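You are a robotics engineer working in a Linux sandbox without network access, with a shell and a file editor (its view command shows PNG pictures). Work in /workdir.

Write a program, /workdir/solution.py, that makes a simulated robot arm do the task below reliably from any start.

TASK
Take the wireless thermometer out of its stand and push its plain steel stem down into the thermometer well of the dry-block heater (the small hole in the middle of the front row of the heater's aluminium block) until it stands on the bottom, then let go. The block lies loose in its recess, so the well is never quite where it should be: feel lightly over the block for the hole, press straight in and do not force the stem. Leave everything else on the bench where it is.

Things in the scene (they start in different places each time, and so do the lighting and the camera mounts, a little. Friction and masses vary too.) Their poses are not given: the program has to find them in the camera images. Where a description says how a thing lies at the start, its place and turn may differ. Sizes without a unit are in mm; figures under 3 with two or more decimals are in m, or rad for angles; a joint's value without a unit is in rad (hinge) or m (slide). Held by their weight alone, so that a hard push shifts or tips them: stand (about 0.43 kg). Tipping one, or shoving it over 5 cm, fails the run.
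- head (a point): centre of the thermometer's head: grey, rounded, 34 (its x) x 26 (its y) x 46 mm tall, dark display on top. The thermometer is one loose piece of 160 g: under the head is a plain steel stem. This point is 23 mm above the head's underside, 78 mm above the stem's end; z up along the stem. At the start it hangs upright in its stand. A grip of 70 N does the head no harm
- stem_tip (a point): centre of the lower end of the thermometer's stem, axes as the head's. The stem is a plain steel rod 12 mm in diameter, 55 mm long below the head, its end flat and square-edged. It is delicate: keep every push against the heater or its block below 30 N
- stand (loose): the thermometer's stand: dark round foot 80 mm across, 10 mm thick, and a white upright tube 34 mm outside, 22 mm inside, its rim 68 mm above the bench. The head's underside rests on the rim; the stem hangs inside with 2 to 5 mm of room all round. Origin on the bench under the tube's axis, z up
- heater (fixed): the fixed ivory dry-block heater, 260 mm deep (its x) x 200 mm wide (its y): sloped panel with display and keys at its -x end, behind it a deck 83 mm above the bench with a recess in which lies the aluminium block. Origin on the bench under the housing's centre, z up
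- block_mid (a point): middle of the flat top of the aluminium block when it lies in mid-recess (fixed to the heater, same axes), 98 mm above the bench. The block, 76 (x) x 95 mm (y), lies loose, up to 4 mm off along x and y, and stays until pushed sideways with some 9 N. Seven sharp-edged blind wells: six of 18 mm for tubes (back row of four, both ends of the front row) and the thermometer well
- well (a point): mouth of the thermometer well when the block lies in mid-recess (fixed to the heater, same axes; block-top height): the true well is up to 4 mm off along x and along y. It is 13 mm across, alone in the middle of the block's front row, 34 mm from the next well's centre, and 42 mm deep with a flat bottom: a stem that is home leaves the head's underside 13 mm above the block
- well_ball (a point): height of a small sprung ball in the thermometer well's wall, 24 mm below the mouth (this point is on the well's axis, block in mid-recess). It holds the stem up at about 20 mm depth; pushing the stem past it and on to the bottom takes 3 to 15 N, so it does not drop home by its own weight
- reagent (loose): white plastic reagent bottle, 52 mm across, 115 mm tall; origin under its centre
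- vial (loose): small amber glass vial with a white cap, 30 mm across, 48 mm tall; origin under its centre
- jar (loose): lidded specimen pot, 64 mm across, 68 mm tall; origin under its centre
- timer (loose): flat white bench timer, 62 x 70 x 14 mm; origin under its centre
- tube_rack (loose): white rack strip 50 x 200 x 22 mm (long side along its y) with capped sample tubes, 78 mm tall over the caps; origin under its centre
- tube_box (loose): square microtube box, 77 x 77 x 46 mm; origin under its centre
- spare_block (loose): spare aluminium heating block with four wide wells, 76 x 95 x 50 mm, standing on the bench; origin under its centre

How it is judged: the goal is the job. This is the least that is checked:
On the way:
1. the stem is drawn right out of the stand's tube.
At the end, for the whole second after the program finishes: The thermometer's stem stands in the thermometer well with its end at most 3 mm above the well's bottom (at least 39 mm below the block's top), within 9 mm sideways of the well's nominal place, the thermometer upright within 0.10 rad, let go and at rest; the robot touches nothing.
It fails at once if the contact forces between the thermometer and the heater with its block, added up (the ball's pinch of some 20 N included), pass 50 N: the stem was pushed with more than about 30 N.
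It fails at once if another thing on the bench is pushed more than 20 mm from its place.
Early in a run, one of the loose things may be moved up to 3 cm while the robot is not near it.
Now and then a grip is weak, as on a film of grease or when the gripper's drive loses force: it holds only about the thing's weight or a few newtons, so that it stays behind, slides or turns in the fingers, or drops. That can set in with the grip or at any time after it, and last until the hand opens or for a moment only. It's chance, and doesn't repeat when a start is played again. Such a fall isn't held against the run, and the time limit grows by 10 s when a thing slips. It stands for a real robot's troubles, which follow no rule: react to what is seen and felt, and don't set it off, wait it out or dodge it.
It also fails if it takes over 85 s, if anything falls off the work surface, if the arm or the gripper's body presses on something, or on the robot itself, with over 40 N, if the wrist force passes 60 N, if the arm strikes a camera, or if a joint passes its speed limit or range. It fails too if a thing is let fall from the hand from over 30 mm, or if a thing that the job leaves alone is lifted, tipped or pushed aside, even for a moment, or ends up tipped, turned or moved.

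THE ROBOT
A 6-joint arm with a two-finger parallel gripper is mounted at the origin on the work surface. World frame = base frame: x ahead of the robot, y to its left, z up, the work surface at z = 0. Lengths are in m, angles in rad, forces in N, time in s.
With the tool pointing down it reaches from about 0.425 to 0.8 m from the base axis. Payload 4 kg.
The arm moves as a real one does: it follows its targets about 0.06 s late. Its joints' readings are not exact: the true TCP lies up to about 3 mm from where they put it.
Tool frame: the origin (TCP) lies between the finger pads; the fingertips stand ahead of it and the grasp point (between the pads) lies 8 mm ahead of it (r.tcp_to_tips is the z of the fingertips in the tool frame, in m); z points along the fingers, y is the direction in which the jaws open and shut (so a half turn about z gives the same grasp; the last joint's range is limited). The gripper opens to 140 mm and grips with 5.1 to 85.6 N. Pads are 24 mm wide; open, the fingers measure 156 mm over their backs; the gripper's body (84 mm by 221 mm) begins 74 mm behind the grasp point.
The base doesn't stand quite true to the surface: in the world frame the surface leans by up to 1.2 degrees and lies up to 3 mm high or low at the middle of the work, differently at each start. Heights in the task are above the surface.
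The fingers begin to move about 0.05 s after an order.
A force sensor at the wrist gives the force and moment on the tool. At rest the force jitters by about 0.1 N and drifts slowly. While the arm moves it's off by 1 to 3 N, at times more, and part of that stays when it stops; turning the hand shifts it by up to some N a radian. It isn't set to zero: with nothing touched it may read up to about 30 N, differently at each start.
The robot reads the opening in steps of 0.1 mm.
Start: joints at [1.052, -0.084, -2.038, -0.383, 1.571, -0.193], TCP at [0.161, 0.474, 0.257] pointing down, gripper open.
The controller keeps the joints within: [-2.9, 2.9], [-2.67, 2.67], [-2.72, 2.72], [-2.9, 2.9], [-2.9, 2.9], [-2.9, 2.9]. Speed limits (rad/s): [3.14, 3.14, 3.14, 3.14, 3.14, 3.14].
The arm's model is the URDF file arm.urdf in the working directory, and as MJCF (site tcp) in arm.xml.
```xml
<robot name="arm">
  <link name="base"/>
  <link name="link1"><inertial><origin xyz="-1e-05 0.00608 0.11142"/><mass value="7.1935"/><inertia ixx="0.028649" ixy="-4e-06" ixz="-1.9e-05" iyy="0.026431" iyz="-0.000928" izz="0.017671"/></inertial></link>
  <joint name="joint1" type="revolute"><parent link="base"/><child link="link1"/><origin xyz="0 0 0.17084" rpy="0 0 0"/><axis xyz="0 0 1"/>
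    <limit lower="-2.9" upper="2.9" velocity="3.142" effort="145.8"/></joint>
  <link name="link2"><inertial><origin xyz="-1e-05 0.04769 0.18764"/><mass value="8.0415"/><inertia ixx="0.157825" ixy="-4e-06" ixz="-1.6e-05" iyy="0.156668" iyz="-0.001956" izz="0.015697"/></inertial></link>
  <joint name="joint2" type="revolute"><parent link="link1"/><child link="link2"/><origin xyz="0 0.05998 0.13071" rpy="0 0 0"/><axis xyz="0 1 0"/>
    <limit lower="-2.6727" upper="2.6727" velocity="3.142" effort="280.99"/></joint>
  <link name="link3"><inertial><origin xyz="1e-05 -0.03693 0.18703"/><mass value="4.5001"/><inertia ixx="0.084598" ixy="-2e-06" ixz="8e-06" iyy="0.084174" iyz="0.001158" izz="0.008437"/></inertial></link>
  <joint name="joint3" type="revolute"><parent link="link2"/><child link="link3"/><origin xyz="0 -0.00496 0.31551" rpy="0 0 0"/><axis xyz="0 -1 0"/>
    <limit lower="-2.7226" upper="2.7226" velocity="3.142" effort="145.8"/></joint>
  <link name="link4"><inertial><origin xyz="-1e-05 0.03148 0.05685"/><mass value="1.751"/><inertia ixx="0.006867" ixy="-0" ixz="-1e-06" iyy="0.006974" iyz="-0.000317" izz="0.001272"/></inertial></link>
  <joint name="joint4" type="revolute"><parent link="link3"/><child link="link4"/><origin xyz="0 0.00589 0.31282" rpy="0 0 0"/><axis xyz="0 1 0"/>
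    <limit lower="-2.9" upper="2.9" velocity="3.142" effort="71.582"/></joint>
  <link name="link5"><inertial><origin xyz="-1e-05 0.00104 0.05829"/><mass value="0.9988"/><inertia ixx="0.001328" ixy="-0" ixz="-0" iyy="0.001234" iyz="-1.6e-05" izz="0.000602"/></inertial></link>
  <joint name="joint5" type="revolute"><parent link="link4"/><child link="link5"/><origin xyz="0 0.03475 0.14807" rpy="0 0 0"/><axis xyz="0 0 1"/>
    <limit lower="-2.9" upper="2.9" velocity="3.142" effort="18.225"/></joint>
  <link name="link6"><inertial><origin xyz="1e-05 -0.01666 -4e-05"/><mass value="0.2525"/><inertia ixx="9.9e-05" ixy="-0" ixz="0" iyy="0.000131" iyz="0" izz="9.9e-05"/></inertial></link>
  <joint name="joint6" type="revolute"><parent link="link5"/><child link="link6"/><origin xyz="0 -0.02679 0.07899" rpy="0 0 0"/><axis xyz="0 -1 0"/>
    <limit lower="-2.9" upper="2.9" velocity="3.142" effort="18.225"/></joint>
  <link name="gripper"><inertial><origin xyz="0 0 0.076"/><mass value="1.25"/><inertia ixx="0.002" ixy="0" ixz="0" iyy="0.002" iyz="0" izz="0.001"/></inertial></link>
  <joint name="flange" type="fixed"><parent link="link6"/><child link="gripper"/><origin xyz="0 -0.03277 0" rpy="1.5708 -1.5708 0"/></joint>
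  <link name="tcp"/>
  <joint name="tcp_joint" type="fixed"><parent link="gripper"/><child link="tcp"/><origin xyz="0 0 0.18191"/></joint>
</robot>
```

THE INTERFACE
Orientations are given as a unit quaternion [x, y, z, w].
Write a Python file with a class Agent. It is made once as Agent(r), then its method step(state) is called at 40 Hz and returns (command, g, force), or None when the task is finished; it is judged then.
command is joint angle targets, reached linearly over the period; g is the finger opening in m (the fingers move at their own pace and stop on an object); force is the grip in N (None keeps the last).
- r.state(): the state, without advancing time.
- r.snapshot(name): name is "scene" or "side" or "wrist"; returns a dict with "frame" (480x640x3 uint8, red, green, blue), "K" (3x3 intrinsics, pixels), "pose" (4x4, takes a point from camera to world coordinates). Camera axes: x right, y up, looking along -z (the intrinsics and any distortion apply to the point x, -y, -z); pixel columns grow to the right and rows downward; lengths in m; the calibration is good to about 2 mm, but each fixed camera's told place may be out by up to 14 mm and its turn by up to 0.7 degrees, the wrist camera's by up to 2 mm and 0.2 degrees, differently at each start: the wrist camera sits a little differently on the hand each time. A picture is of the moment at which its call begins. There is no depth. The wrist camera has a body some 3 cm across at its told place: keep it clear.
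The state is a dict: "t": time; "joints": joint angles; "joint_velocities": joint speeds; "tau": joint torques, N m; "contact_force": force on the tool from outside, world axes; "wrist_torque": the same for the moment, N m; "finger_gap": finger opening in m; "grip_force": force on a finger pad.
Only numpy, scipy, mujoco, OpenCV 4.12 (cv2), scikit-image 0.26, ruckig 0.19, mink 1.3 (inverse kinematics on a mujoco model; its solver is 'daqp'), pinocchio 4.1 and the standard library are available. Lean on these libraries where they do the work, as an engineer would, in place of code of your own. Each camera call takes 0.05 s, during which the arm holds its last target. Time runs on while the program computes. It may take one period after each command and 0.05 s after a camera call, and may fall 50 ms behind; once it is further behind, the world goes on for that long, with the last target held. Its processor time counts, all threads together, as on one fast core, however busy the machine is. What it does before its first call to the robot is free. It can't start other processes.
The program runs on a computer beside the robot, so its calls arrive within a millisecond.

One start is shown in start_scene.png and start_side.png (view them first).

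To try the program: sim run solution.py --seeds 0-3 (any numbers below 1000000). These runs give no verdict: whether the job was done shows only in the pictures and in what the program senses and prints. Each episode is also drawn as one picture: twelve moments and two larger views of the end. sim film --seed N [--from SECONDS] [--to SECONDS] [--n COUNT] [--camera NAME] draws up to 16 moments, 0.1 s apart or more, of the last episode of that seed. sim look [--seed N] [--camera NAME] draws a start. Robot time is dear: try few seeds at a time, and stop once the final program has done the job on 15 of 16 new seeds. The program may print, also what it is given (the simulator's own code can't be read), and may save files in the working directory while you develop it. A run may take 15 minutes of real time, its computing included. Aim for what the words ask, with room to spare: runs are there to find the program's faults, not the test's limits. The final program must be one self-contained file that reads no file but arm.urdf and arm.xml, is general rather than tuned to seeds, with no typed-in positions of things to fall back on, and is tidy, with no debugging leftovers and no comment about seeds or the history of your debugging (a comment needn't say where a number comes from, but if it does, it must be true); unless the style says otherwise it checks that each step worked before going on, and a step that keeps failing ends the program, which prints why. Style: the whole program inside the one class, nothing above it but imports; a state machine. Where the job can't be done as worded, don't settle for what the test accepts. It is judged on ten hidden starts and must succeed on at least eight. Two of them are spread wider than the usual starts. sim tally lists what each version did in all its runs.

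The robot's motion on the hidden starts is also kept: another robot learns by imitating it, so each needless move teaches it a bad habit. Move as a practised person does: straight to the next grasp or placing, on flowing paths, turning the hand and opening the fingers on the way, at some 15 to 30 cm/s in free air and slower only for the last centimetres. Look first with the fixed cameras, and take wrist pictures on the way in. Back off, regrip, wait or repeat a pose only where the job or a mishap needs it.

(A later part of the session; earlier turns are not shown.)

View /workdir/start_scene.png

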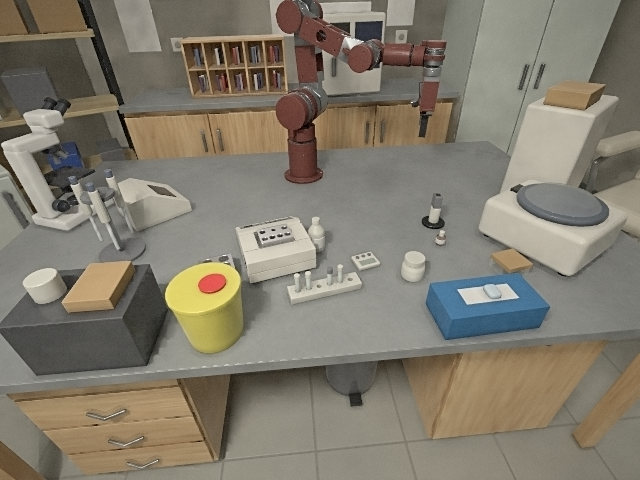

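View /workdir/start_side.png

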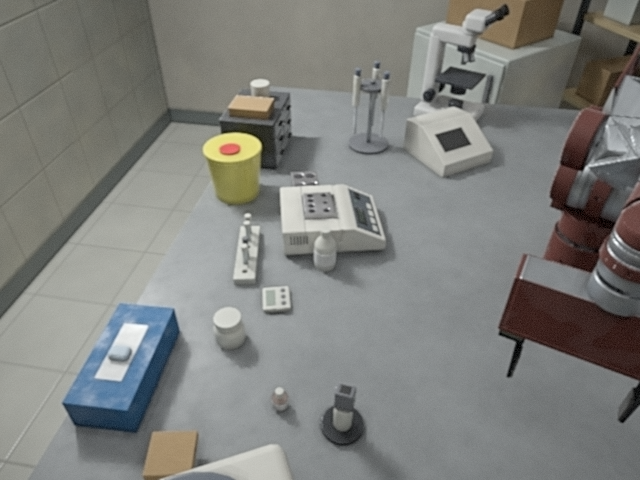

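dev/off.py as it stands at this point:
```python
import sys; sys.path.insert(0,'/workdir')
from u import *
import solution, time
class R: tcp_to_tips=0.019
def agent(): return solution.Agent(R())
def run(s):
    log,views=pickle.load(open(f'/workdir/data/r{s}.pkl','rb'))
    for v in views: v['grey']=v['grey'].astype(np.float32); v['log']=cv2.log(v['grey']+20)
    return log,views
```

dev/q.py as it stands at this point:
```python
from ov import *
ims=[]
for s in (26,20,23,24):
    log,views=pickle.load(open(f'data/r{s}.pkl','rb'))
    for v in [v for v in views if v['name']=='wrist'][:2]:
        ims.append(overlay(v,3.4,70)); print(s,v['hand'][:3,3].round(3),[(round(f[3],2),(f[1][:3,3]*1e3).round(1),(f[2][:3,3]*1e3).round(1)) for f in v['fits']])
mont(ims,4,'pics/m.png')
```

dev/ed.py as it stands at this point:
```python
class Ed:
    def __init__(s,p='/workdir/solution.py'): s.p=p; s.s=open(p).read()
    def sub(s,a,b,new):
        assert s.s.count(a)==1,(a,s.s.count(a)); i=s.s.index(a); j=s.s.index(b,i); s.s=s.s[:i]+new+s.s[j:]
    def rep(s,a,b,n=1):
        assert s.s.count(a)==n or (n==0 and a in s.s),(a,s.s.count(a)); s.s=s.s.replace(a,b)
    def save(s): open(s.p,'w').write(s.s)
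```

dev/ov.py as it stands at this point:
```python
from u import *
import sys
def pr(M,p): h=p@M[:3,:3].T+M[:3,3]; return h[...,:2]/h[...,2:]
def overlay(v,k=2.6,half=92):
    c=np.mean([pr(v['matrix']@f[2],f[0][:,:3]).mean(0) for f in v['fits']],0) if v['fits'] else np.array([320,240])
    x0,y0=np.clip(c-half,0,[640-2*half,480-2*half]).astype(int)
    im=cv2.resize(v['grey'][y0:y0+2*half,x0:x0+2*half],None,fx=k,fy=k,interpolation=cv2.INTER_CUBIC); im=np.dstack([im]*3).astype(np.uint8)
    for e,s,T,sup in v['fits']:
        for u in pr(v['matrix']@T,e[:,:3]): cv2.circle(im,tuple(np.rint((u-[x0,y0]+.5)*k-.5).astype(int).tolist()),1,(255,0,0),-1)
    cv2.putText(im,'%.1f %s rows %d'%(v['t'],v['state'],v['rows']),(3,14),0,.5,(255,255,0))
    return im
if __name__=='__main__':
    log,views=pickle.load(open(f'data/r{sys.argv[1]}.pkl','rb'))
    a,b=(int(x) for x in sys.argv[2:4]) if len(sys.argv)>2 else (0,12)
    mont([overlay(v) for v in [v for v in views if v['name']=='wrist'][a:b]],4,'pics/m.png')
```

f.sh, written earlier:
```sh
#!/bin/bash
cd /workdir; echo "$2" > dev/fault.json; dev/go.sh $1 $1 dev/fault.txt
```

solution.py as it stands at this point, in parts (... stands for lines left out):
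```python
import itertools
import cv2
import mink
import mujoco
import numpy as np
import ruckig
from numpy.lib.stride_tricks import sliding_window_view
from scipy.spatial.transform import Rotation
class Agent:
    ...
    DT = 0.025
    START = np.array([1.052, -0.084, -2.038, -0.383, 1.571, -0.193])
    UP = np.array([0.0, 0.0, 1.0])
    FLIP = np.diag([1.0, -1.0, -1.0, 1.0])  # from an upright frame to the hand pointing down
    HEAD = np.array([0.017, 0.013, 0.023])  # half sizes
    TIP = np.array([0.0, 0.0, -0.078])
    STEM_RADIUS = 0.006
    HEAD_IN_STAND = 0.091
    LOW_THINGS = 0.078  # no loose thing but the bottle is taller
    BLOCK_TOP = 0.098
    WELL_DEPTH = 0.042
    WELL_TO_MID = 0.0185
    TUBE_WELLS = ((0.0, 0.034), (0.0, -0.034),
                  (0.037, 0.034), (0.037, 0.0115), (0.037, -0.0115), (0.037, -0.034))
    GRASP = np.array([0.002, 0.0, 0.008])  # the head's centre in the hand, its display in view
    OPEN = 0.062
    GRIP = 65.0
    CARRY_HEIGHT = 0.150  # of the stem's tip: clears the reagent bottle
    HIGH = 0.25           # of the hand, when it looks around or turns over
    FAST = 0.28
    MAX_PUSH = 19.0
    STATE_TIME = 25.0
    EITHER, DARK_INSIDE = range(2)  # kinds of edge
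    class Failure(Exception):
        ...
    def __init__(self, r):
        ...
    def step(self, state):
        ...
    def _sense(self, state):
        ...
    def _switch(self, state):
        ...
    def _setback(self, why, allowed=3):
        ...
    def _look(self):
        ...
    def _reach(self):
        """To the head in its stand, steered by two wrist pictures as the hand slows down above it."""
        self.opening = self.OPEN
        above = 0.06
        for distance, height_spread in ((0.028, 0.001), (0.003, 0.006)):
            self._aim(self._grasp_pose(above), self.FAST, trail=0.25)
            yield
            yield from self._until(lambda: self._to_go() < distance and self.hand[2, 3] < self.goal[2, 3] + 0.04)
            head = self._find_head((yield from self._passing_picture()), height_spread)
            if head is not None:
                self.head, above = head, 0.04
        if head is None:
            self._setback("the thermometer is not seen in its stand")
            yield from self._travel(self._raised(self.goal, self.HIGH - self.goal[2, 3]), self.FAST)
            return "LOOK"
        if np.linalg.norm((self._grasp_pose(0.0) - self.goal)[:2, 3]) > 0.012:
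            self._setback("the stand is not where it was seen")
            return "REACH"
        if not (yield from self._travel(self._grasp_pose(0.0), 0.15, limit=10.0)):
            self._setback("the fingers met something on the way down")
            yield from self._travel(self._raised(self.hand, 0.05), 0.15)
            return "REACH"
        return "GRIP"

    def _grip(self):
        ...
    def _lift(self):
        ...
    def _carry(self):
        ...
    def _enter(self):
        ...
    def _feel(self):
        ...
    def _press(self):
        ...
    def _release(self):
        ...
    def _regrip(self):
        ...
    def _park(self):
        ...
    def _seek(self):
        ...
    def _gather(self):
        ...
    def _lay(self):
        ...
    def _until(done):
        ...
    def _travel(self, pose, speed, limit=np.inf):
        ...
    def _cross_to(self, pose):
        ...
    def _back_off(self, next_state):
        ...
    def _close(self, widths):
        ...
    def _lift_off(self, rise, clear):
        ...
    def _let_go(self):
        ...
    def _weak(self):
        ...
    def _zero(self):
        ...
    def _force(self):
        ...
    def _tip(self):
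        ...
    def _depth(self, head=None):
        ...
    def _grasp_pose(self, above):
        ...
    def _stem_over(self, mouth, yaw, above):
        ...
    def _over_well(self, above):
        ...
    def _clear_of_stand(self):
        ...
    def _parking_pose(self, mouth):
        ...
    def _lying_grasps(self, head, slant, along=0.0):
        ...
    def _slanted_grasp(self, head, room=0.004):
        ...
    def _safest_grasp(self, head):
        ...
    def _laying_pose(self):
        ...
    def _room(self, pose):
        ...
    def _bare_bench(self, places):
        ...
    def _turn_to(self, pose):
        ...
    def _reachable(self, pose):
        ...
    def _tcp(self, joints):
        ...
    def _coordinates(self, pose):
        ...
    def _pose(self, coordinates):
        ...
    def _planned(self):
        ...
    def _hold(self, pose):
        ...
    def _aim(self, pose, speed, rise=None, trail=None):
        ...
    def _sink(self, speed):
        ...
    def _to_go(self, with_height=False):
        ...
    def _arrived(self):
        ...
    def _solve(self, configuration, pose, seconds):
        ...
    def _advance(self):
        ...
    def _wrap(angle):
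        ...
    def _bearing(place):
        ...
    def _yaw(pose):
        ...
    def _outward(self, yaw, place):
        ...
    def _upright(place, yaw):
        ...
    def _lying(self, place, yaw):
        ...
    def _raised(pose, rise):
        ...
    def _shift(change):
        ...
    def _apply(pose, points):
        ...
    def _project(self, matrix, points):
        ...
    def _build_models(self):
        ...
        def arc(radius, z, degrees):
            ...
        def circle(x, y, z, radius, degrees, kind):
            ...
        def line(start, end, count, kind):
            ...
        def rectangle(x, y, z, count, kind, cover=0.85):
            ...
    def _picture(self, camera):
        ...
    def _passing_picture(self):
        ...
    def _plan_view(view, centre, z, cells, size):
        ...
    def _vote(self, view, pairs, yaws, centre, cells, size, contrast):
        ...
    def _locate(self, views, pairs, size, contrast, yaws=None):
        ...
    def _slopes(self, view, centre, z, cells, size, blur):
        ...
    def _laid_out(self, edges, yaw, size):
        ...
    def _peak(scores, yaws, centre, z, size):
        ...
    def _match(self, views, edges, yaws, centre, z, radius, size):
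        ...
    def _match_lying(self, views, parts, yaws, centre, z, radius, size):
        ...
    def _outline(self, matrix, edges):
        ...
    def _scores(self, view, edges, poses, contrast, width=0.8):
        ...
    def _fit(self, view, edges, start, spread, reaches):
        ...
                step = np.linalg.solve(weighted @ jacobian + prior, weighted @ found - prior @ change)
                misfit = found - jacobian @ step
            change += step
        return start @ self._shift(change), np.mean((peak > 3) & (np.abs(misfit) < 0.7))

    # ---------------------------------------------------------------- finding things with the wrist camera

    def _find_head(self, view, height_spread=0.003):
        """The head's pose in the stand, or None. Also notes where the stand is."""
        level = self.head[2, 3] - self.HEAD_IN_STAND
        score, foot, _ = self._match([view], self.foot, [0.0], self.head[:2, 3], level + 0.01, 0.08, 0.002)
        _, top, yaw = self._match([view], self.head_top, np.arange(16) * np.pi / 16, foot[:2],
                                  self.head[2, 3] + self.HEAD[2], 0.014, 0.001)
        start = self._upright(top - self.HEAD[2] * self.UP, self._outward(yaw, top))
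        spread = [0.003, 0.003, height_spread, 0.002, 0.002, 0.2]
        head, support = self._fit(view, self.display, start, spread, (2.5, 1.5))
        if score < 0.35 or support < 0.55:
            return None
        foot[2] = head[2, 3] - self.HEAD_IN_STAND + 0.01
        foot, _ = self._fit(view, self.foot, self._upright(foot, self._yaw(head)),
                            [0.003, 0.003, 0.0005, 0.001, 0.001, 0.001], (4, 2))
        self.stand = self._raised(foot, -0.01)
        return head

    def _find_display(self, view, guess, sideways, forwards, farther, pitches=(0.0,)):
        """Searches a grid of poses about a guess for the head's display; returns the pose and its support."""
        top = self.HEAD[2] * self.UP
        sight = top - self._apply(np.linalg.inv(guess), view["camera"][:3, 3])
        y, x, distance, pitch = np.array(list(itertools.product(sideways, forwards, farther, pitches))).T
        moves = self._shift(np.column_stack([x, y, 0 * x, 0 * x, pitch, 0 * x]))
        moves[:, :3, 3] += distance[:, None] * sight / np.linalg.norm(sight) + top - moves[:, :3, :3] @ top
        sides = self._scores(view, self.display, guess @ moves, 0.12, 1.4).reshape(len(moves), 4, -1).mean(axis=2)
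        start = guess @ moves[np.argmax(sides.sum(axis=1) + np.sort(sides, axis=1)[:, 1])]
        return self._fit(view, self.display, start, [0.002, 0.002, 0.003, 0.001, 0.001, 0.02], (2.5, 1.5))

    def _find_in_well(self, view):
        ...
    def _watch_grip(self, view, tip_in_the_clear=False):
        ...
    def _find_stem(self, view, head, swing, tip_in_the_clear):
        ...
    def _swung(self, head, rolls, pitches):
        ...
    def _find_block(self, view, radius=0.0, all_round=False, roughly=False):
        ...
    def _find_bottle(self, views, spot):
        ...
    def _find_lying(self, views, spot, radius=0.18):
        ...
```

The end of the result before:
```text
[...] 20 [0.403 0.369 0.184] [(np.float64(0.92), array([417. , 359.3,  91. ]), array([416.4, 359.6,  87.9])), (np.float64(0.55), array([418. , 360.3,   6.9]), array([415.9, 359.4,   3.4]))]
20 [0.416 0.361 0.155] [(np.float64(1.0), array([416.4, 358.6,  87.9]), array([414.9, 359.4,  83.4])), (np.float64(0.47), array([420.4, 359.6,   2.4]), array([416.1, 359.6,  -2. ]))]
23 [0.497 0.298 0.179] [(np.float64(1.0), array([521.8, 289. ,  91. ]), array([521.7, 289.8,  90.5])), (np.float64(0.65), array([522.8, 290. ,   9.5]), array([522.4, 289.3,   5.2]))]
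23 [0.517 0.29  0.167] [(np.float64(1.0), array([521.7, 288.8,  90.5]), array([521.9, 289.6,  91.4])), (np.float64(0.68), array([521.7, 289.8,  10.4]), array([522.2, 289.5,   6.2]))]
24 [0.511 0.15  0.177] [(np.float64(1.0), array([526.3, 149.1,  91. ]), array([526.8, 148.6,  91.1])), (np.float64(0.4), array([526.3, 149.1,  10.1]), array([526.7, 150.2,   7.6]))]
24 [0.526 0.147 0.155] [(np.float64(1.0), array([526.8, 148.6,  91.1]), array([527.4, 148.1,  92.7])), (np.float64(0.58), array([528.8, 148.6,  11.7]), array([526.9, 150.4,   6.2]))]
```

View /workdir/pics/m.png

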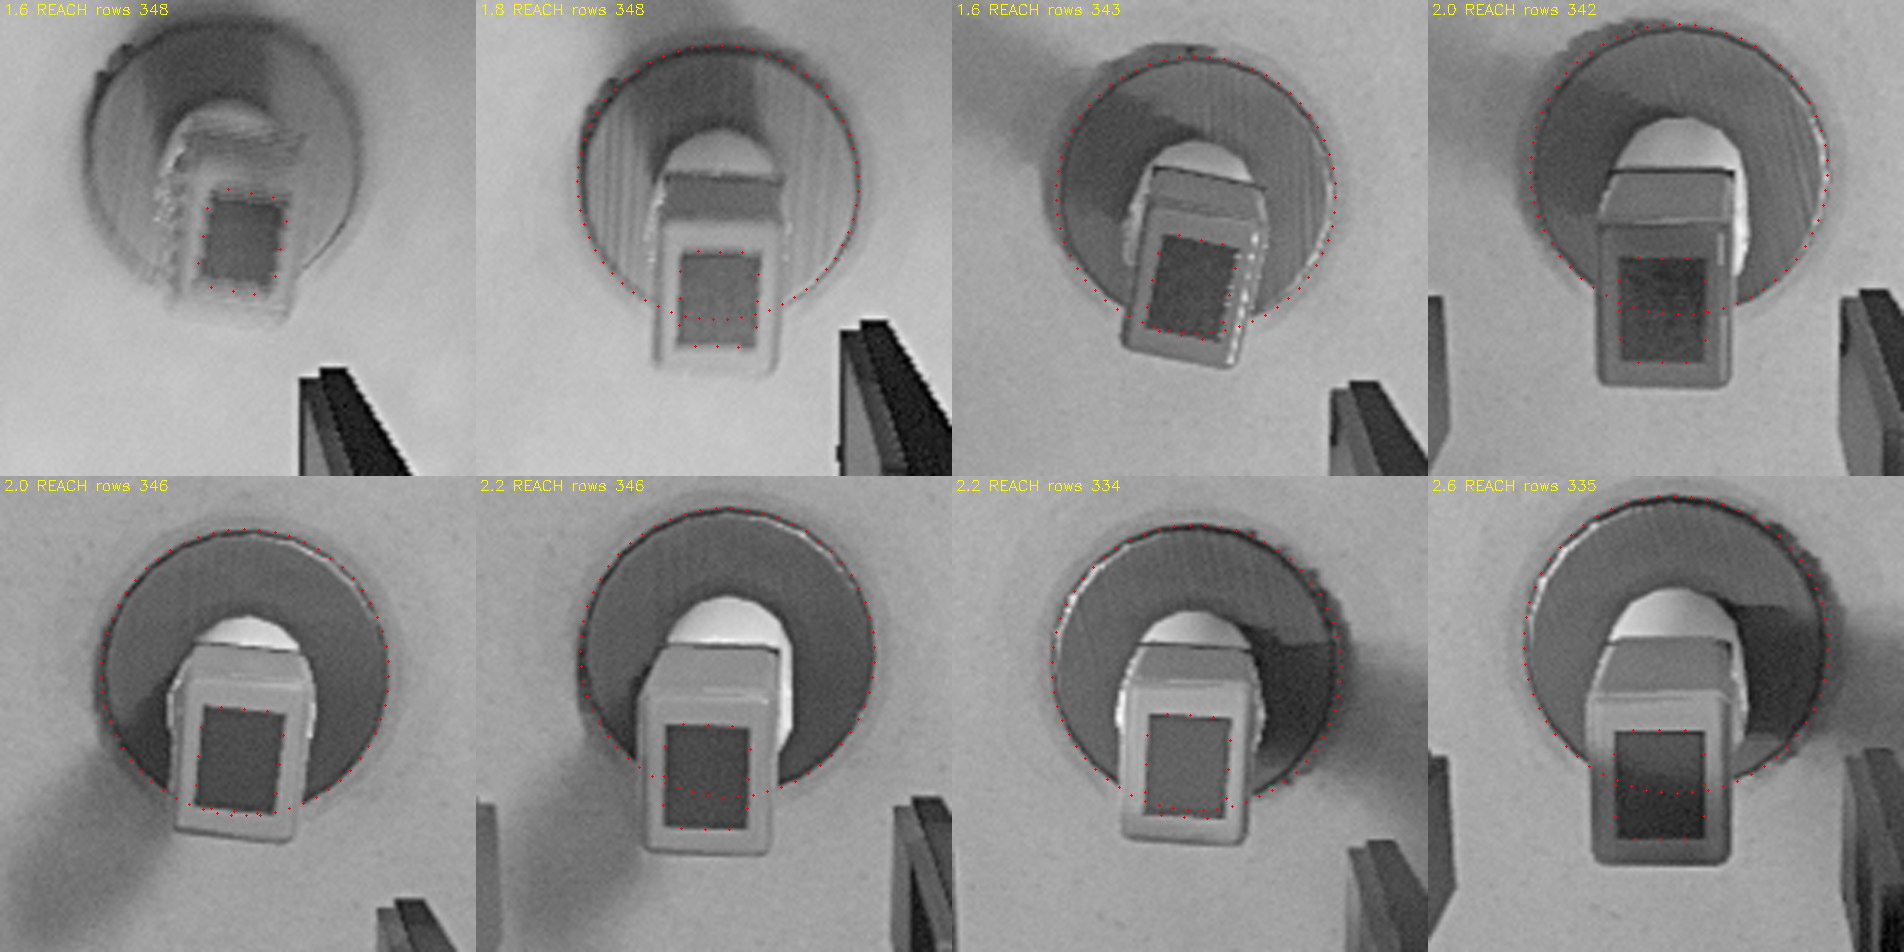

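```bash
cd /workdir && cat > dev/q.py <<'E'
from off import *
np.set_printoptions(precision=1,suppress=True,linewidth=200)
a=agent(); E=[]
for s in (12,13,14,15,16,17,18,22,23,24,25,26):
    log,V=run(s)
    g=[l for l in log if l['state']=='LIFT'][0]; h=[l for l in log if l['state']=='PRESS'][0]['held']
    true=(g['hand']@h)[:3,3]
    v=[v for v in V if v['state']=='REACH' and v['t']<g['t']][-1]
    row=[]
    for sp in (0.0003,0.001,0.0015,0.002,0.003,0.006):
        a.head=a._upright([*true[:2],0.091],0); T=a._find_head(v,sp); row.append((T[2,3]-true[2])*1e3)
    print(s,true*1e3,np.array(row)); E.append(row)
print(np.sqrt(np.mean(np.square(E),0)),np.abs(E).max(0))
E
python dev/q.py
```

```text
12 [598.2 278.3  90. ] [ 0.8 -0.2 -0.6 -0.9 -1.1 -1.2]
13 [404.8 232.7  95.2] [-4.  -2.6 -1.8 -1.4 -1.1 -0.7]
14 [550.9 240.2  87.7] [3.1 1.8 1.1 0.7 0.3 0. ]
15 [611.7 225.9  93.3] [-2.4 -3.3 -4.2 -5.  -5.8 -6.5]
16 [405.1 420.3  91. ] [-0.1 -0.5 -0.7 -0.9 -1.  -1.1]
17 [356.  236.2  94.7] [-3.4 -1.5 -0.5  0.   0.5  0.8]
18 [543.1 325.3  91.6] [-0.6 -0.5 -0.5 -0.4 -0.4 -0.4]
22 [458.4 351.5  88.7] [ 2.1  0.9  0.3  0.  -0.2 -0.4]
23 [522.8 289.4  92.7] [-1.7 -1.5 -1.4 -1.4 -1.4 -1.3]
24 [527.4 149.8  92.2] [-1.  -0.1  0.2  0.3  0.5  0.6]
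25 [628.9 257.8  89.7] [1.1 0.5 0.3 0.2 0.1 0. ]
Traceback (most recent call last):
  File "/workdir/dev/q.py", line 11, in <module>
    a.head=a._upright([*true[:2],0.091],0); T=a._find_head(v,sp); row.append((T[2,3]-true[2])*1e3)
                                                                              ~^^^^^
TypeError: 'NoneType' object is not subscriptable
```

```bash
cd /workdir && cat > dev/p.py <<'E'
from ed import Ed
e=Ed()
e.sub('''    def _find_head(self, view, height_spread=0.003):''','''    def _find_display(''','''    def _find_head(self, view, roughly=False):
        """The head's pose in the stand, or None. Also notes where the stand is."""
        score, foot, _ = self._match([view], self.foot, [0.0], self.head[:2, 3], self.stand[2, 3] + 0.01, 0.08, 0.002)
        _, top, yaw = self._match([view], self.head_top, np.arange(16) * np.pi / 16, foot[:2],
                                  self.head[2, 3] + self.HEAD[2], 0.014, 0.001)
        start = self._upright(top - self.HEAD[2] * self.UP, self._outward(yaw, top))
        head, support = self._fit(view, self.display, start, [0.003, 0.003, 0.006, 0.002, 0.002, 0.2], (2.5, 1.5))
        if score < 0.35 or support < 0.55:
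            return start if roughly and score > 0.35 else None
        # Blur falsifies the display's size, so the height is drawn towards its nominal value along the line of sight.
        height = self.HEAD_IN_STAND + np.clip(0.6 * (head[2, 3] - self.HEAD_IN_STAND), -0.005, 0.005)
        sight = self._apply(head, self.HEAD[2] * self.UP) - view["camera"][:3, 3]
        head[:3, 3] += sight / sight[2] * (height - head[2, 3])
        foot[2] = height - self.HEAD_IN_STAND + 0.01
        foot, _ = self._fit(view, self.foot, self._upright(foot, self._yaw(head)),
                            [0.003, 0.003, 0.0001, 0.001, 0.001, 0.001], (4, 2))
        self.stand = self._raised(foot, -0.01)
        return head

''')
e.rep('''for distance, height_spread in ((0.028, 0.001), (0.003, 0.006)):''','''for distance, roughly in ((0.028, True), (0.003, False)):''')
e.rep('''self._passing_picture()), height_spread)''','''self._passing_picture()), roughly)''')
e.save()
E
python dev/p.py; cat > dev/q.py <<'E'
from off import *
np.set_printoptions(precision=1,suppress=True,linewidth=200)
a=agent(); E=[]
for s in (12,13,14,15,16,17,18,22,23,24,25,26):
    log,V=run(s)
    g=[l for l in log if l['state']=='LIFT'][0]; h=[l for l in log if l['state']=='PRESS'][0]['held']
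    true=(g['hand']@h)[:3,3]
    a.head=a._upright([*true[:2]+.01,0.091],0); a.stand=a._raised(a.head,-.091); row=[]
    for v,r in zip([v for v in V if v['state']=='REACH' and v['t']<g['t']],(True,False)):
        a.head=a._find_head(v,r); row+=list((a.head[:3,3]-true)*1e3)
    print(s,true*1e3,np.array(row),a.stand[:3,3]*1e3)
E
python dev/q.py
```

```text
12 [598.2 278.3  90. ] [-0.6  2.   0.8 -0.1 -0.  -0.3] [601.  277.5  -1.6]
13 [404.8 232.7  95.2] [ 1.4  1.6 -2.7 -0.2  0.7 -2.1] [404.8 232.8   1.8]
14 [550.9 240.2  87.7] [0.2 3.  3.2 0.5 0.4 1.3] [550.4 242.6  -2. ]
15 [611.7 225.9  93.3] [ 2.1 -4.5 -7.3 -0.6 -2.6 -5.1] [611.  223.8  -2.9]
16 [405.1 420.3  91. ] [ 0.3 -0.8 -1.   0.4 -0.8 -0.7] [406.4 418.1  -0.9]
17 [356.  236.2  94.7] [-0.3 -0.3 -3.3 -0.1 -0.6 -1.1] [357.  236.5   2.4]
18 [543.1 325.3  91.6] [ 0.2 -0.2 -5.6 -0.1  0.2 -0.6] [545.6 324.9  -0.3]
22 [458.4 351.5  88.7] [0.2 0.6 0.8 0.4 0.1 0.6] [456.2 352.2  -1.9]
23 [522.8 289.4  92.7] [-1.   0.4 -2.2 -0.9  0.2 -1.5] [522.5 289.7  -0. ]
24 [527.4 149.8  92.2] [-0.6 -1.2 -1.  -0.3 -1.6 -0.1] [527.3 148.8   1. ]
25 [628.9 257.8  89.7] [-0.  -0.8 -0.4  0.4 -1.3  0.5] [626.1 255.9  -1. ]
26 [442.7 295.   88.7] [-0.7 -1.  -2.7  0.2 -0.6 -2.7] [442.8 294.8  -5.2]
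```

```bash
cd /workdir && sed -i "s/return out\[0\],s.F\['gap'\],out\[2\]/return out[0],s.F.get('gap',out[1]),s.F.get('force',out[2])/" dev/fault.txt && dev/f.sh 27 '{"state":"LIFT","when":"s._tip()[2]>0.035","n":20,"force":5.1}'; dev/f.sh 28 '{"state":"CARRY","when":"s._to_go()<0.07","n":10,"gap":0.03}'
```

```text
seed 27: ran (15.57 s)
  peaks (forces smoothed over 0.04 s; joint_speed as a share of its limit): {'wrist_N': 13.3, 'joint_speed': 0.22}
    0.00 LOOK  gap 140.5 sq 0
    0.12 REACH  gap 140.5 sq 0
     1.73 head [502.88 336.69  91.65] axis [-0. -0.] yaw 35.3 sup 0.35 0 36ms
     2.17 head [502.6  336.64  92.12] axis [-0.   -0.01] yaw 34.9 sup 0.52 0 12ms
    2.73 GRIP  gap 61.9 sq 0
    3.02 LIFT  gap 25.8 sq 65
    FAULT 3.425 [501.33 335.7   37.93]
    3.5 s: the grip went weak at the lift
    5.83 GRIP  gap 39.6 sq 0
    6.10 LIFT  gap 25.8 sq 65
     7.08 held 10 [2.5  1.16 6.37] axis [-1.56  0.01] yaw -0.2 sup 1.00 [  0.1  -16.62   4.62   1.14  84.34] 12ms
    7.08 CARRY  gap 25.8 sq 65
     9.12 held 10 [2.13 1.13 7.24] axis [-2.07  0.  ] yaw 0.0 sup 1.00 [  0.1  -14.87   4.95   1.12  85.19] 12ms
     9.12 block [ 486.24 -242.39   91.72] axis [-0.12 -0.1 ] yaw -5.5 sup 1.00 0 63ms
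    9.12 ENTER [-0.19 37.87 56.79] gap 25.8 sq 65
     9.75 held 10 [1.94 1.11 7.58] axis [-2.14  0.  ] yaw 0.0 sup 1.00 [  0.1  -14.73   4.86   1.11  85.52] 4ms
     9.75 block [ 485.69 -242.11   91.97] axis [-0.94 -0.43] yaw -5.6 sup 0.98 0 3ms
     10.10 held 10 [1.88 1.1  7.68] axis [-2.17 -0.  ] yaw 0.0 sup 1.00 [  0.1  -15.01   4.83   1.1   85.62] 0ms
     10.10 block [ 485.77 -242.06   92.51] axis [-1.23 -0.78] yaw -5.6 sup 0.99 0 4ms
     10.72 held 10 [1.85 1.1  7.72] axis [-2.19 -0.  ] yaw 0.0 sup 1.00 [  0.1  -15.12   4.82   1.1   85.66] 3ms
    10.72 FEEL [ 0.28 -0.41 -0.91] gap 25.8 sq 65
     11.65 held 10 [1.83 1.1  7.72] axis [-2.19 -0.  ] yaw 0.0 sup 1.00 [  0.1  -15.23   4.82   1.1   85.66] 3ms
    11.65 PRESS [ 0.48 -0.21 -4.94] gap 25.8 sq 65
     12.53 held 10 [1.84 1.1  7.7 ] axis [-2.2 -0. ] yaw 0.0 sup 1.00 [  0.1  -15.45   4.83   1.1   85.64] 4ms
    13.43 RELEASE [  1.4   -0.02 -42.63] gap 25.8 sq 65
     14.22 inwell [ 484.09 -242.77  125.66] axis [-0.01 -0.  ] yaw 5.7 sup 1.00 44.795879420412305 3ms
    Done at 14.2 s: the thermometer stands on the bottom of the well.
seed 27 drawn, picture: /workdir/pics/film_46_27.png
seed 28: ran (44.73 s, 0.68 s of it while the program computed)
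  peaks (forces smoothed over 0.04 s; joint_speed as a share of its limit): {'wrist_N': 10.5, 'joint_speed': 0.49}
    0.00 LOOK  gap 140.5 sq 0
    0.12 REACH  gap 140.5 sq 0
     1.50 head [451.03 385.87  90.46] axis [-0.  0.] yaw -1.4 sup 0.43 0 43ms
     1.90 head [450.75 385.33  90.26] axis [-0.02 -0.  ] yaw -1.0 sup 0.45 0 20ms
    2.45 GRIP  gap 61.9 sq 0
    2.75 LIFT  gap 25.8 sq 65
     3.98 held 10 [ 1.97 -1.15  7.65] axis [-0.7   0.05] yaw -0.2 sup 0.83 [  0.65 -15.35   2.92  -1.21  85.65] 7ms
    3.98 CARRY  gap 25.8 sq 65
    FAULT 5.675 [562.93 -88.83 150.18]
     5.88 held 01 [ 1.97 -1.15  7.65] axis [-0.7   0.05] yaw -0.2 sup 0.58 [ 0.    0.    2.92 -1.21 85.65] 47ms
     5.88 block [ 604.52 -165.21   97.51] axis [-0.06 -0.05] yaw -15.6 sup 0.99 0 39ms
    6.1 s: the thermometer left the fingers
    6.12 SEEK [-1.72 -1.01 42.48] gap 16.2 sq 0
     7.80 block [ 604.12 -164.48   96.68] axis [-0.13 -0.25] yaw -15.7 sup 0.84 0 39ms
     7.80 block [ 604.97 -165.24   98.15] axis [ 0.34 -0.49] yaw -15.7 sup 0.88 0 32ms
     lying (array([ 578.41, -251.35,  108.15]), array([ 0.42,  0.91, -0.  ])) bottle [ 0.65 -0.03] 0.9916433250000003
    7.80 GATHER  gap 140.0 sq 0
    13.28 LAY [ 10.58 -12.94  41.48] gap 33.9 sq 64
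     lying (array([456.81, 229.23,  13.94]), array([ 0.04,  1.  , -0.  ])) bottle [ 0.65 -0.03] 0.3039314580000001
    20.02 GATHER  gap 61.9 sq 0
    25.48 PARK  gap 34.1 sq 63
    33.61 REACH  gap 61.9 sq 0
     34.93 head [454.71 386.17  91.2 ] axis [-0.01  0.01] yaw -1.2 sup 0.33 0 16ms
     35.23 head [454.7  385.81  90.55] axis [-0.01 -0.  ] yaw -1.1 sup 0.40 0 20ms
    35.83 GRIP  gap 61.9 sq 0
    36.13 LIFT  gap 25.8 sq 65
     37.38 held 10 [ 2.94 -0.79  5.82] axis [-0.27 -0.11] yaw -0.3 sup 0.88 [  0.61 -17.18   3.31  -0.64  83.81] 8ms
    37.38 CARRY  gap 25.8 sq 65
     39.36 held 10 [ 2.89 -0.78  5.92] axis [-0.28 -0.1 ] yaw -0.3 sup 1.00 [  0.61 -16.97   3.28  -0.65  83.92] 11ms
     39.36 block [ 604.3  -165.32   97.49] axis [-0.09 -0.01] yaw -15.6 sup 0.97 0 56ms
    39.36 ENTER [-14.78  11.32  51.38] gap 25.8 sq 65
     39.76 held 10 [ 2.91 -0.78  5.88] axis [-0.28 -0.1 ] yaw -0.3 sup 1.00 [  0.61 -17.21   3.29  -0.64  83.88] 0ms
     39.76 block [ 604.01 -165.41   97.25] axis [-1.15  0.33] yaw -15.6 sup 0.99 0 4ms
     40.11 held 10 [ 2.92 -0.78  5.85] axis [-0.28 -0.1 ] yaw -0.3 sup 1.00 [  0.61 -17.25   3.3   -0.64  83.85] 4ms
     40.11 block [ 604.01 -165.34   97.49] axis [-1.46  0.37] yaw -15.7 sup 1.00 0 7ms
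    41.18 PRESS [-0.21 -0.08 -5.01] gap 25.8 sq 65
     41.98 held 10 [ 2.92 -0.78  5.83] axis [-0.28 -0.1 ] yaw -0.3 sup 1.00 [  0.61 -17.26   3.3   -0.64  83.82] 3ms
    42.58 RELEASE [  0.65   0.04 -39.73] gap 25.8 sq 65
     43.38 inwell [ 603.38 -165.25  133.15] axis [-0.01 -0.  ] yaw -9.8 sup 1.00 42.30980030685615 7ms
    Done at 43.4 s: the thermometer stands on the bottom of the well.
seed 28 drawn, picture: /workdir/pics/film_47_28.png
```

View /workdir/pics/film_47_28.png

```bash
cd /workdir && sim tally | tail -4; python dev/ov.py 27 2 10
```

View /workdir/pics/m.png

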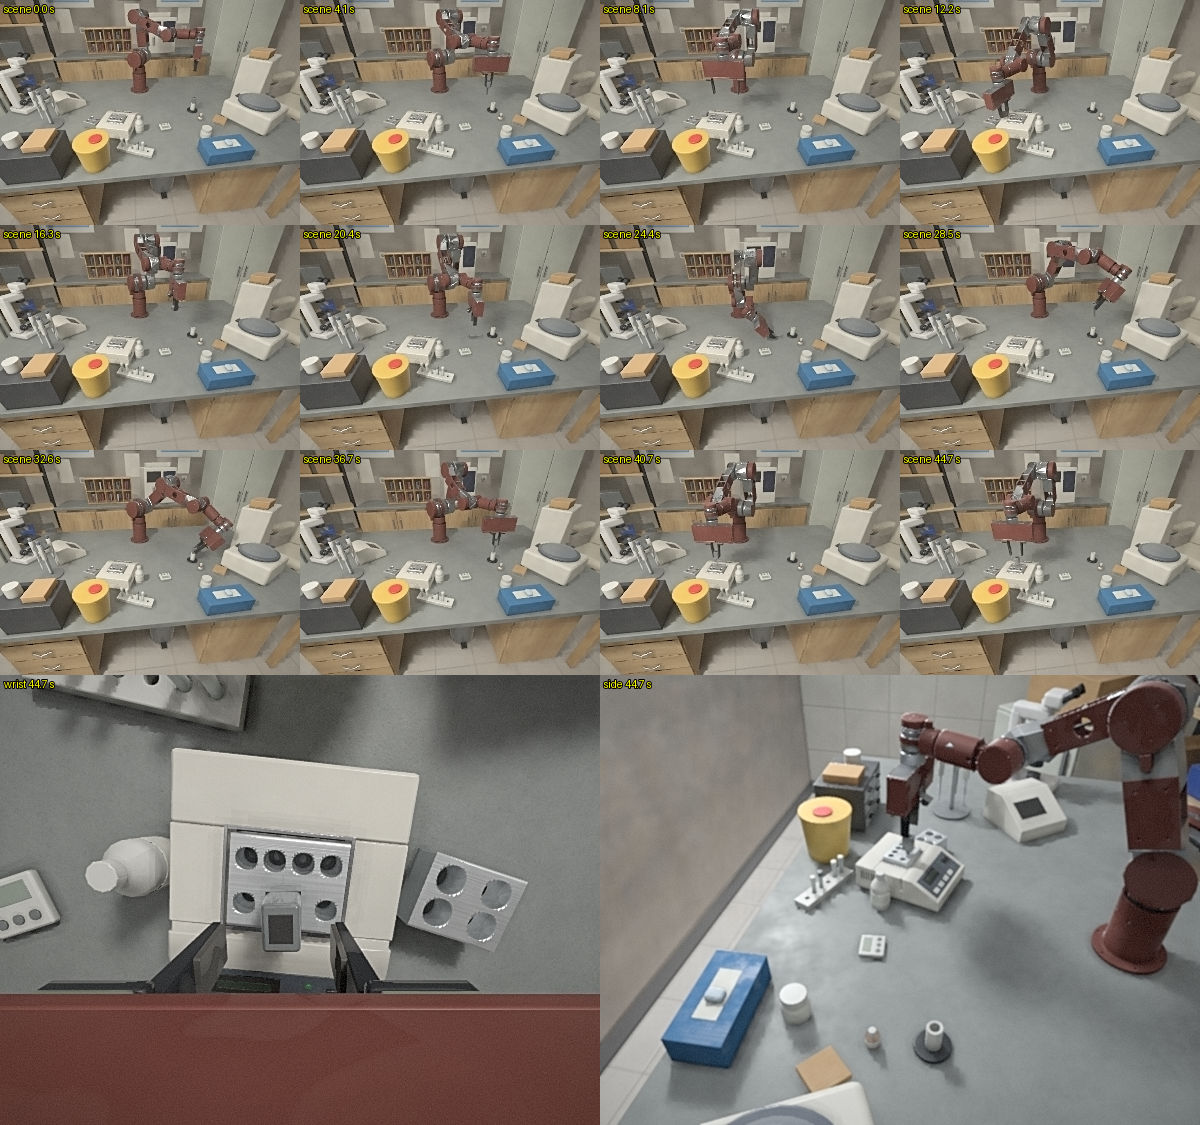

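```text
version 12, dev/logged.py: 1 runs, on seeds 20; peak wrist force 13 N, highest fall 104 mm, largest shift of a thing to be left alone 15 mm
version 13, dev/logged.py: 4 runs, on seeds 23-26; peak wrist force 14 N, highest fall 0 mm, largest shift of a thing to be left alone 0 mm
version 14, dev/logged.py: 2 runs, on seeds 27-28; peak wrist force 13 N, highest fall 54 mm, largest shift of a thing to be left alone 0 mm
The program as it stands hasn't run.
```

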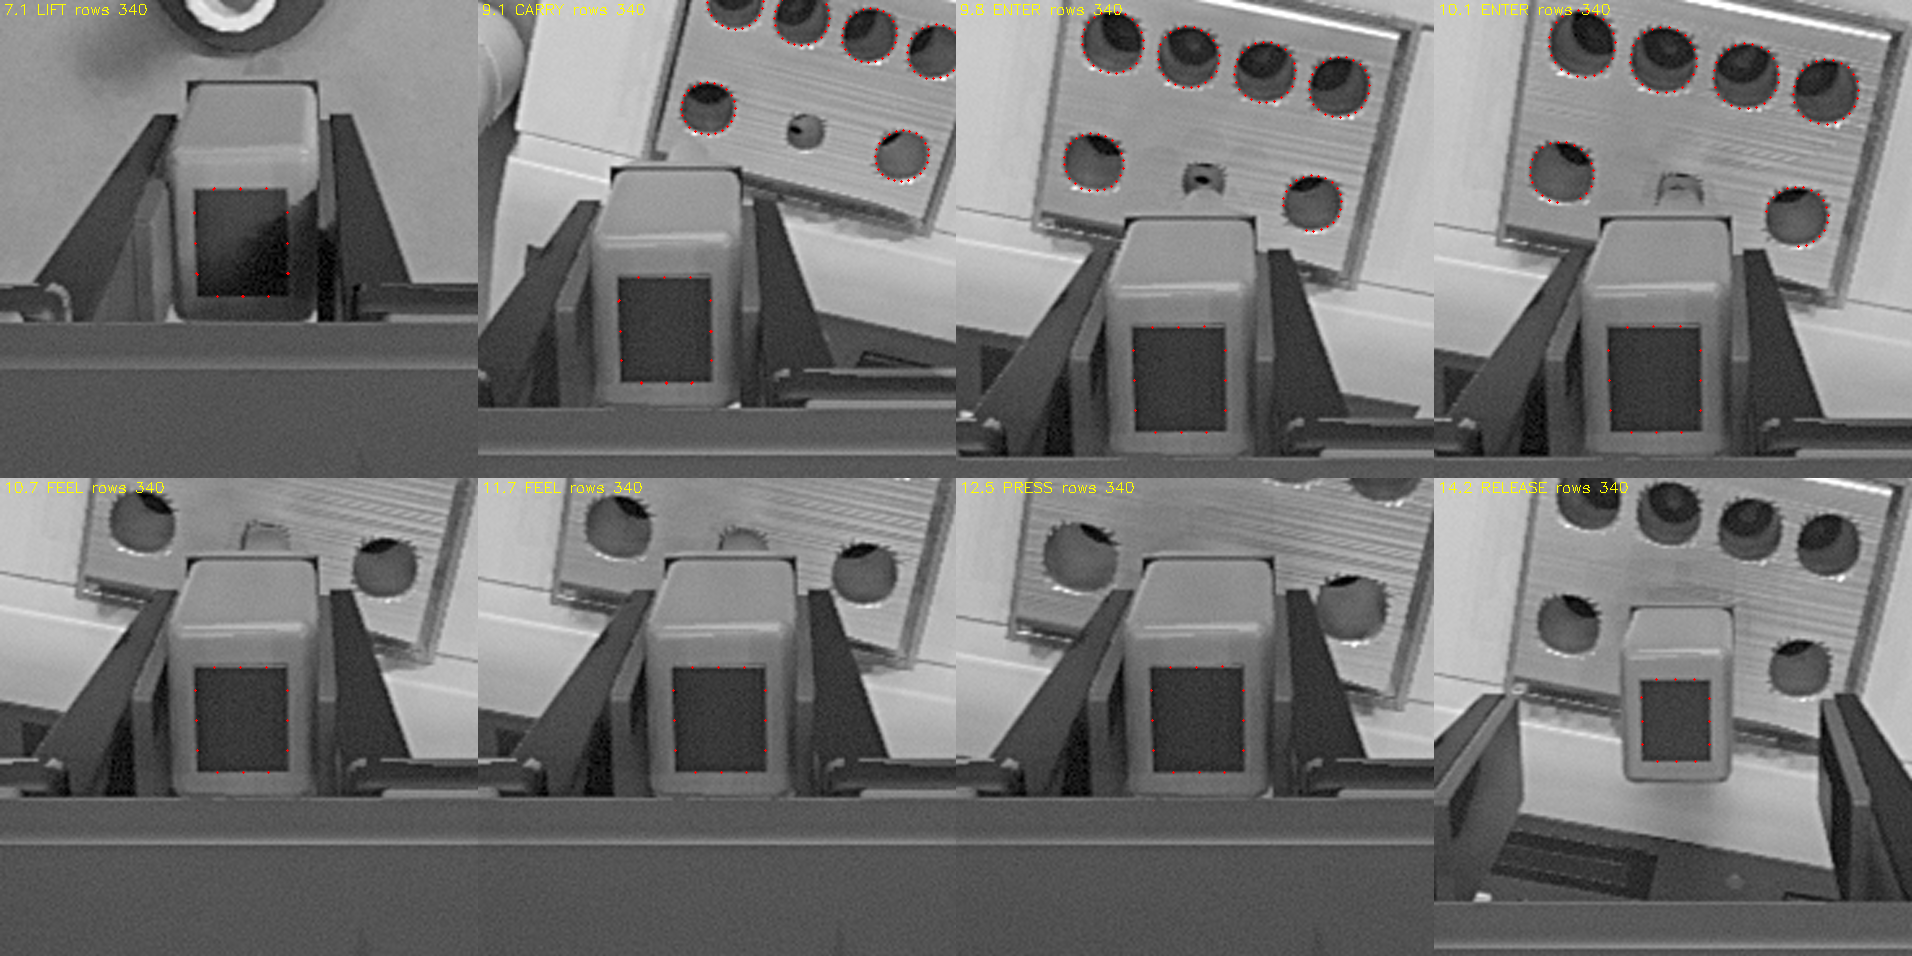

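```bash
cd /workdir && dev/f.sh 29 '{"state":"ENTER","when":"s._depth()>-0.004","n":8,"gap":0.03}' | grep -v ' block \| head '; dev/f.sh 30 '{"state":"PRESS","when":"s._depth()>0.010","n":25,"force":5.1}' | grep -v ' block \| head ';  dev/f.sh 31 '{"state":"LIFT","when":"s._tip()[2]>0.115","n":8,"gap":0.03}' | grep -v ' block '
```

```text
seed 29: ran (17.45 s)
  peaks (forces smoothed over 0.04 s; joint_speed as a share of its limit): {'wrist_N': 8.09, 'joint_speed': 0.23}
    0.00 LOOK  gap 140.5 sq 0
    0.12 REACH  gap 140.5 sq 0
    3.15 GRIP  gap 61.9 sq 0
    3.45 LIFT  gap 25.8 sq 65
     4.45 held 10 [ 0.09 -0.03 11.48] axis [0.16 0.  ] yaw 0.4 sup 0.92 [  0.1  -11.52  -0.12  -0.04  89.48] 11ms
    4.45 CARRY  gap 25.8 sq 65
     6.12 held 10 [ 0.54 -0.25 10.55] axis [0.39 0.82] yaw 0.2 sup 0.79 [  0.66 -13.37   0.01  -1.36  88.54] 8ms
    6.12 ENTER [-10.32  33.75  50.89] gap 25.8 sq 65
     6.72 held 10 [ 0.76 -0.22 10.1 ] axis [0.46 0.82] yaw 0.2 sup 1.00 [  0.66 -13.81   0.14  -1.33  88.09] 3ms
     7.00 held 10 [ 0.84 -0.21  9.95] axis [0.48 0.82] yaw 0.2 sup 1.00 [  0.66 -13.48   0.18  -1.33  87.94] 3ms
    FAULT 7.475 [ 594.92 -205.39  105.41]
     7.88 held 11 [ 6.04 -0.35  8.2 ] axis [6.38 0.61] yaw -2.1 sup 1.00 [  0.1  -14.66  -2.65  -1.18  85.71] 59ms
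    7.9 s: the stem did not find the hole
    7.88 FEEL [-2.7  -0.84  2.66] gap 26.1 sq 64
    8.35 CARRY [-2.7  -1.22 25.51] gap 26.1 sq 64
     8.40 held 10 [ 5.97 -0.37  8.33] axis [6.36 0.6 ] yaw -2.1 sup 1.00 [  0.1  -14.39  -2.69  -1.19  85.85] 3ms
    8.40 ENTER [-2.64 -1.05 29.9 ] gap 26.1 sq 64
     8.47 held 10 [ 5.95 -0.37  8.38] axis [6.35 0.6 ] yaw -2.1 sup 1.00 [  0.1  -14.38  -2.7   -1.19  85.9 ] 7ms
     9.32 held 10 [ 5.95 -0.36  8.36] axis [6.35 0.61] yaw -2.1 sup 1.00 [  0.1  -14.56  -2.7   -1.19  85.87] 4ms
     9.85 held 10 [ 5.97 -0.35  8.3 ] axis [6.35 0.61] yaw -2.1 sup 1.00 [  0.1  -14.78  -2.68  -1.19  85.82] 3ms
    9.85 FEEL [0.73 0.09 2.64] gap 26.1 sq 64
     13.75 held 10 [ 5.98 -0.35  8.3 ] axis [6.36 0.62] yaw -2.1 sup 1.00 [  0.1  -14.58  -2.68  -1.19  85.81] 3ms
    13.75 PRESS [-0.86  0.03 -1.43] gap 26.1 sq 64
     14.70 held 10 [ 5.98 -0.35  8.29] axis [6.35 0.62] yaw -2.1 sup 1.00 [  0.1  -14.62  -2.67  -1.19  85.8 ] 3ms
    15.30 RELEASE [ -0.25   0.06 -39.15] gap 26.1 sq 64
     16.10 inwell [ 596.11 -204.57  142.34] axis [0. 0.] yaw 6.2 sup 0.92 37.225296759697095 7ms
    Done at 16.1 s: the thermometer stands on the bottom of the well.
seed 29 drawn, picture: /workdir/pics/film_48_29.png
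seed 30: ran (14.55 s, 0.8 s of it while the program computed)
  peaks (forces smoothed over 0.04 s; joint_speed as a share of its limit): {'wrist_N': 6.83, 'joint_speed': 0.35}
    0.00 LOOK  gap 140.5 sq 0
    0.23 REACH  gap 140.5 sq 0
    2.98 GRIP  gap 61.9 sq 0
    3.28 LIFT  gap 25.8 sq 65
     4.66 held 10 [1.48 0.09 9.54] axis [-0.45 -0.15] yaw 0.1 sup 1.00 [  0.97 -13.46   2.09   0.29  87.53] 12ms
    4.66 CARRY  gap 25.8 sq 65
     5.81 held 10 [1.43 0.11 9.65] axis [-0.46 -0.13] yaw 0.1 sup 1.00 [  0.97 -13.23   2.06   0.29  87.65] 7ms
    5.81 ENTER [ 2.69 25.47 48.32] gap 25.8 sq 65
     6.48 held 10 [1.51 0.12 9.47] axis [-0.44 -0.13] yaw 0.1 sup 0.92 [  0.97 -13.88   2.11   0.29  87.47] 7ms
     7.11 held 10 [1.49 0.11 9.51] axis [-0.45 -0.13] yaw 0.1 sup 1.00 [  0.97 -13.37   2.1    0.29  87.51] 4ms
    7.96 PRESS [-0.05  0.1  -5.17] gap 25.8 sq 65
    FAULT 8.1833 [ 624.31 -158.4    86.5 ]
    8.38 RELEASE [  0.18   0.09 -17.27] gap 26.0 sq 5
    8.5 s: the stem stopped short of the bottom
    8.53 REGRIP [ -0.04   0.29 -18.2 ] gap 39.8 sq 0
     8.73 inwell None [np.float64(1.0)]
    8.7 s: the thermometer is not seen in the well
     8.73 inwell None [np.float64(0.75)]
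    8.73 SEEK [ -0.33   0.82 -17.3 ] gap 61.5 sq 0
     lying None bottle [ 0.6  -0.02] 1.3359053319999998
    10.9 s: the fallen thermometer is not found
     lying None bottle [ 0.6  -0.02] 1.3596909459999997
    Gave up in SEEK at 12.9 s: the fallen thermometer is not found, 2 times.
seed 30 drawn, picture: /workdir/pics/film_49_30.png
seed 31: ran (43.85 s, 0.53 s of it while the program computed)
  peaks (forces smoothed over 0.04 s; joint_speed as a share of its limit): {'wrist_N': 18.45, 'joint_speed': 0.56}
    0.00 LOOK  gap 140.5 sq 0
    0.12 REACH  gap 140.5 sq 0
     2.20 head [534.1  129.09  89.73] axis [-0.01  0.  ] yaw -18.5 sup 0.43 0 47ms
     2.83 head [533.98 128.75  90.62] axis [ 0.02 -0.01] yaw -19.0 sup 0.48 0 16ms
    3.40 GRIP  gap 61.9 sq 0
    3.70 LIFT  gap 25.8 sq 65
    FAULT 4.475 [533.57 127.16 118.36]
    4.8 s: the thermometer left the fingers
    4.83 SEEK  gap 16.2 sq 0
     lying (array([464.38, -18.31,  14.23]), array([ 0.92,  0.38, -0.  ])) bottle [ 0.63 -0.12] 0.9318877859999999
    6.47 GATHER  gap 140.0 sq 0
    11.81 LAY  gap 34.3 sq 63
     lying (array([372.36, 346.41,  14.23]), array([ 0.91, -0.42, -0.  ])) bottle [ 0.63 -0.12] 0.467831404
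    19.56 GATHER  gap 61.9 sq 0
    25.10 PARK  gap 33.8 sq 65
    32.90 REACH  gap 61.9 sq 0
     33.70 head [535.59 125.43  89.29] axis [ 0.03 -0.05] yaw 35.0 sup 0.27 0 20ms
     34.83 head [537.38 126.85  90.75] axis [-0.02 -0.02] yaw 34.8 sup 0.42 0 11ms
    35.42 GRIP  gap 61.9 sq 0
    35.73 LIFT  gap 25.8 sq 65
     36.77 held 10 [2.81 1.55 6.44] axis [-0.72 -0.02] yaw 0.4 sup 1.00 [  0.98 -16.56   3.78   1.57  84.43] 8ms
    36.77 CARRY  gap 25.8 sq 65
     38.27 held 10 [2.97 1.59 6.15] axis [-0.76  0.01] yaw 0.2 sup 0.96 [  0.98 -17.13   4.     1.57  84.15] 7ms
    38.27 ENTER [-19.03   4.12  50.6 ] gap 25.8 sq 65
     38.92 held 10 [2.99 1.59 6.1 ] axis [-0.75  0.01] yaw 0.2 sup 1.00 [  0.98 -17.01   4.01   1.58  84.09] 3ms
     39.30 held 10 [3.   1.58 6.08] axis [-0.75  0.  ] yaw 0.2 sup 1.00 [  0.98 -16.97   4.02   1.58  84.08] 7ms
    40.35 PRESS [ 0.05  0.14 -5.14] gap 25.8 sq 65
     41.15 held 10 [3.01 1.59 6.04] axis [-0.75  0.01] yaw 0.2 sup 1.00 [  0.98 -17.12   4.03   1.58  84.04] 8ms
    41.70 RELEASE [  1.45  -0.21 -39.28] gap 25.8 sq 65
     42.50 inwell [ 645.91 -264.68  131.45] axis [-0. -0.] yaw 5.5 sup 1.00 42.376430403742575 3ms
    Done at 42.5 s: the thermometer stands on the bottom of the well.
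seed 31 drawn, picture: /workdir/pics/film_50_31.png
```

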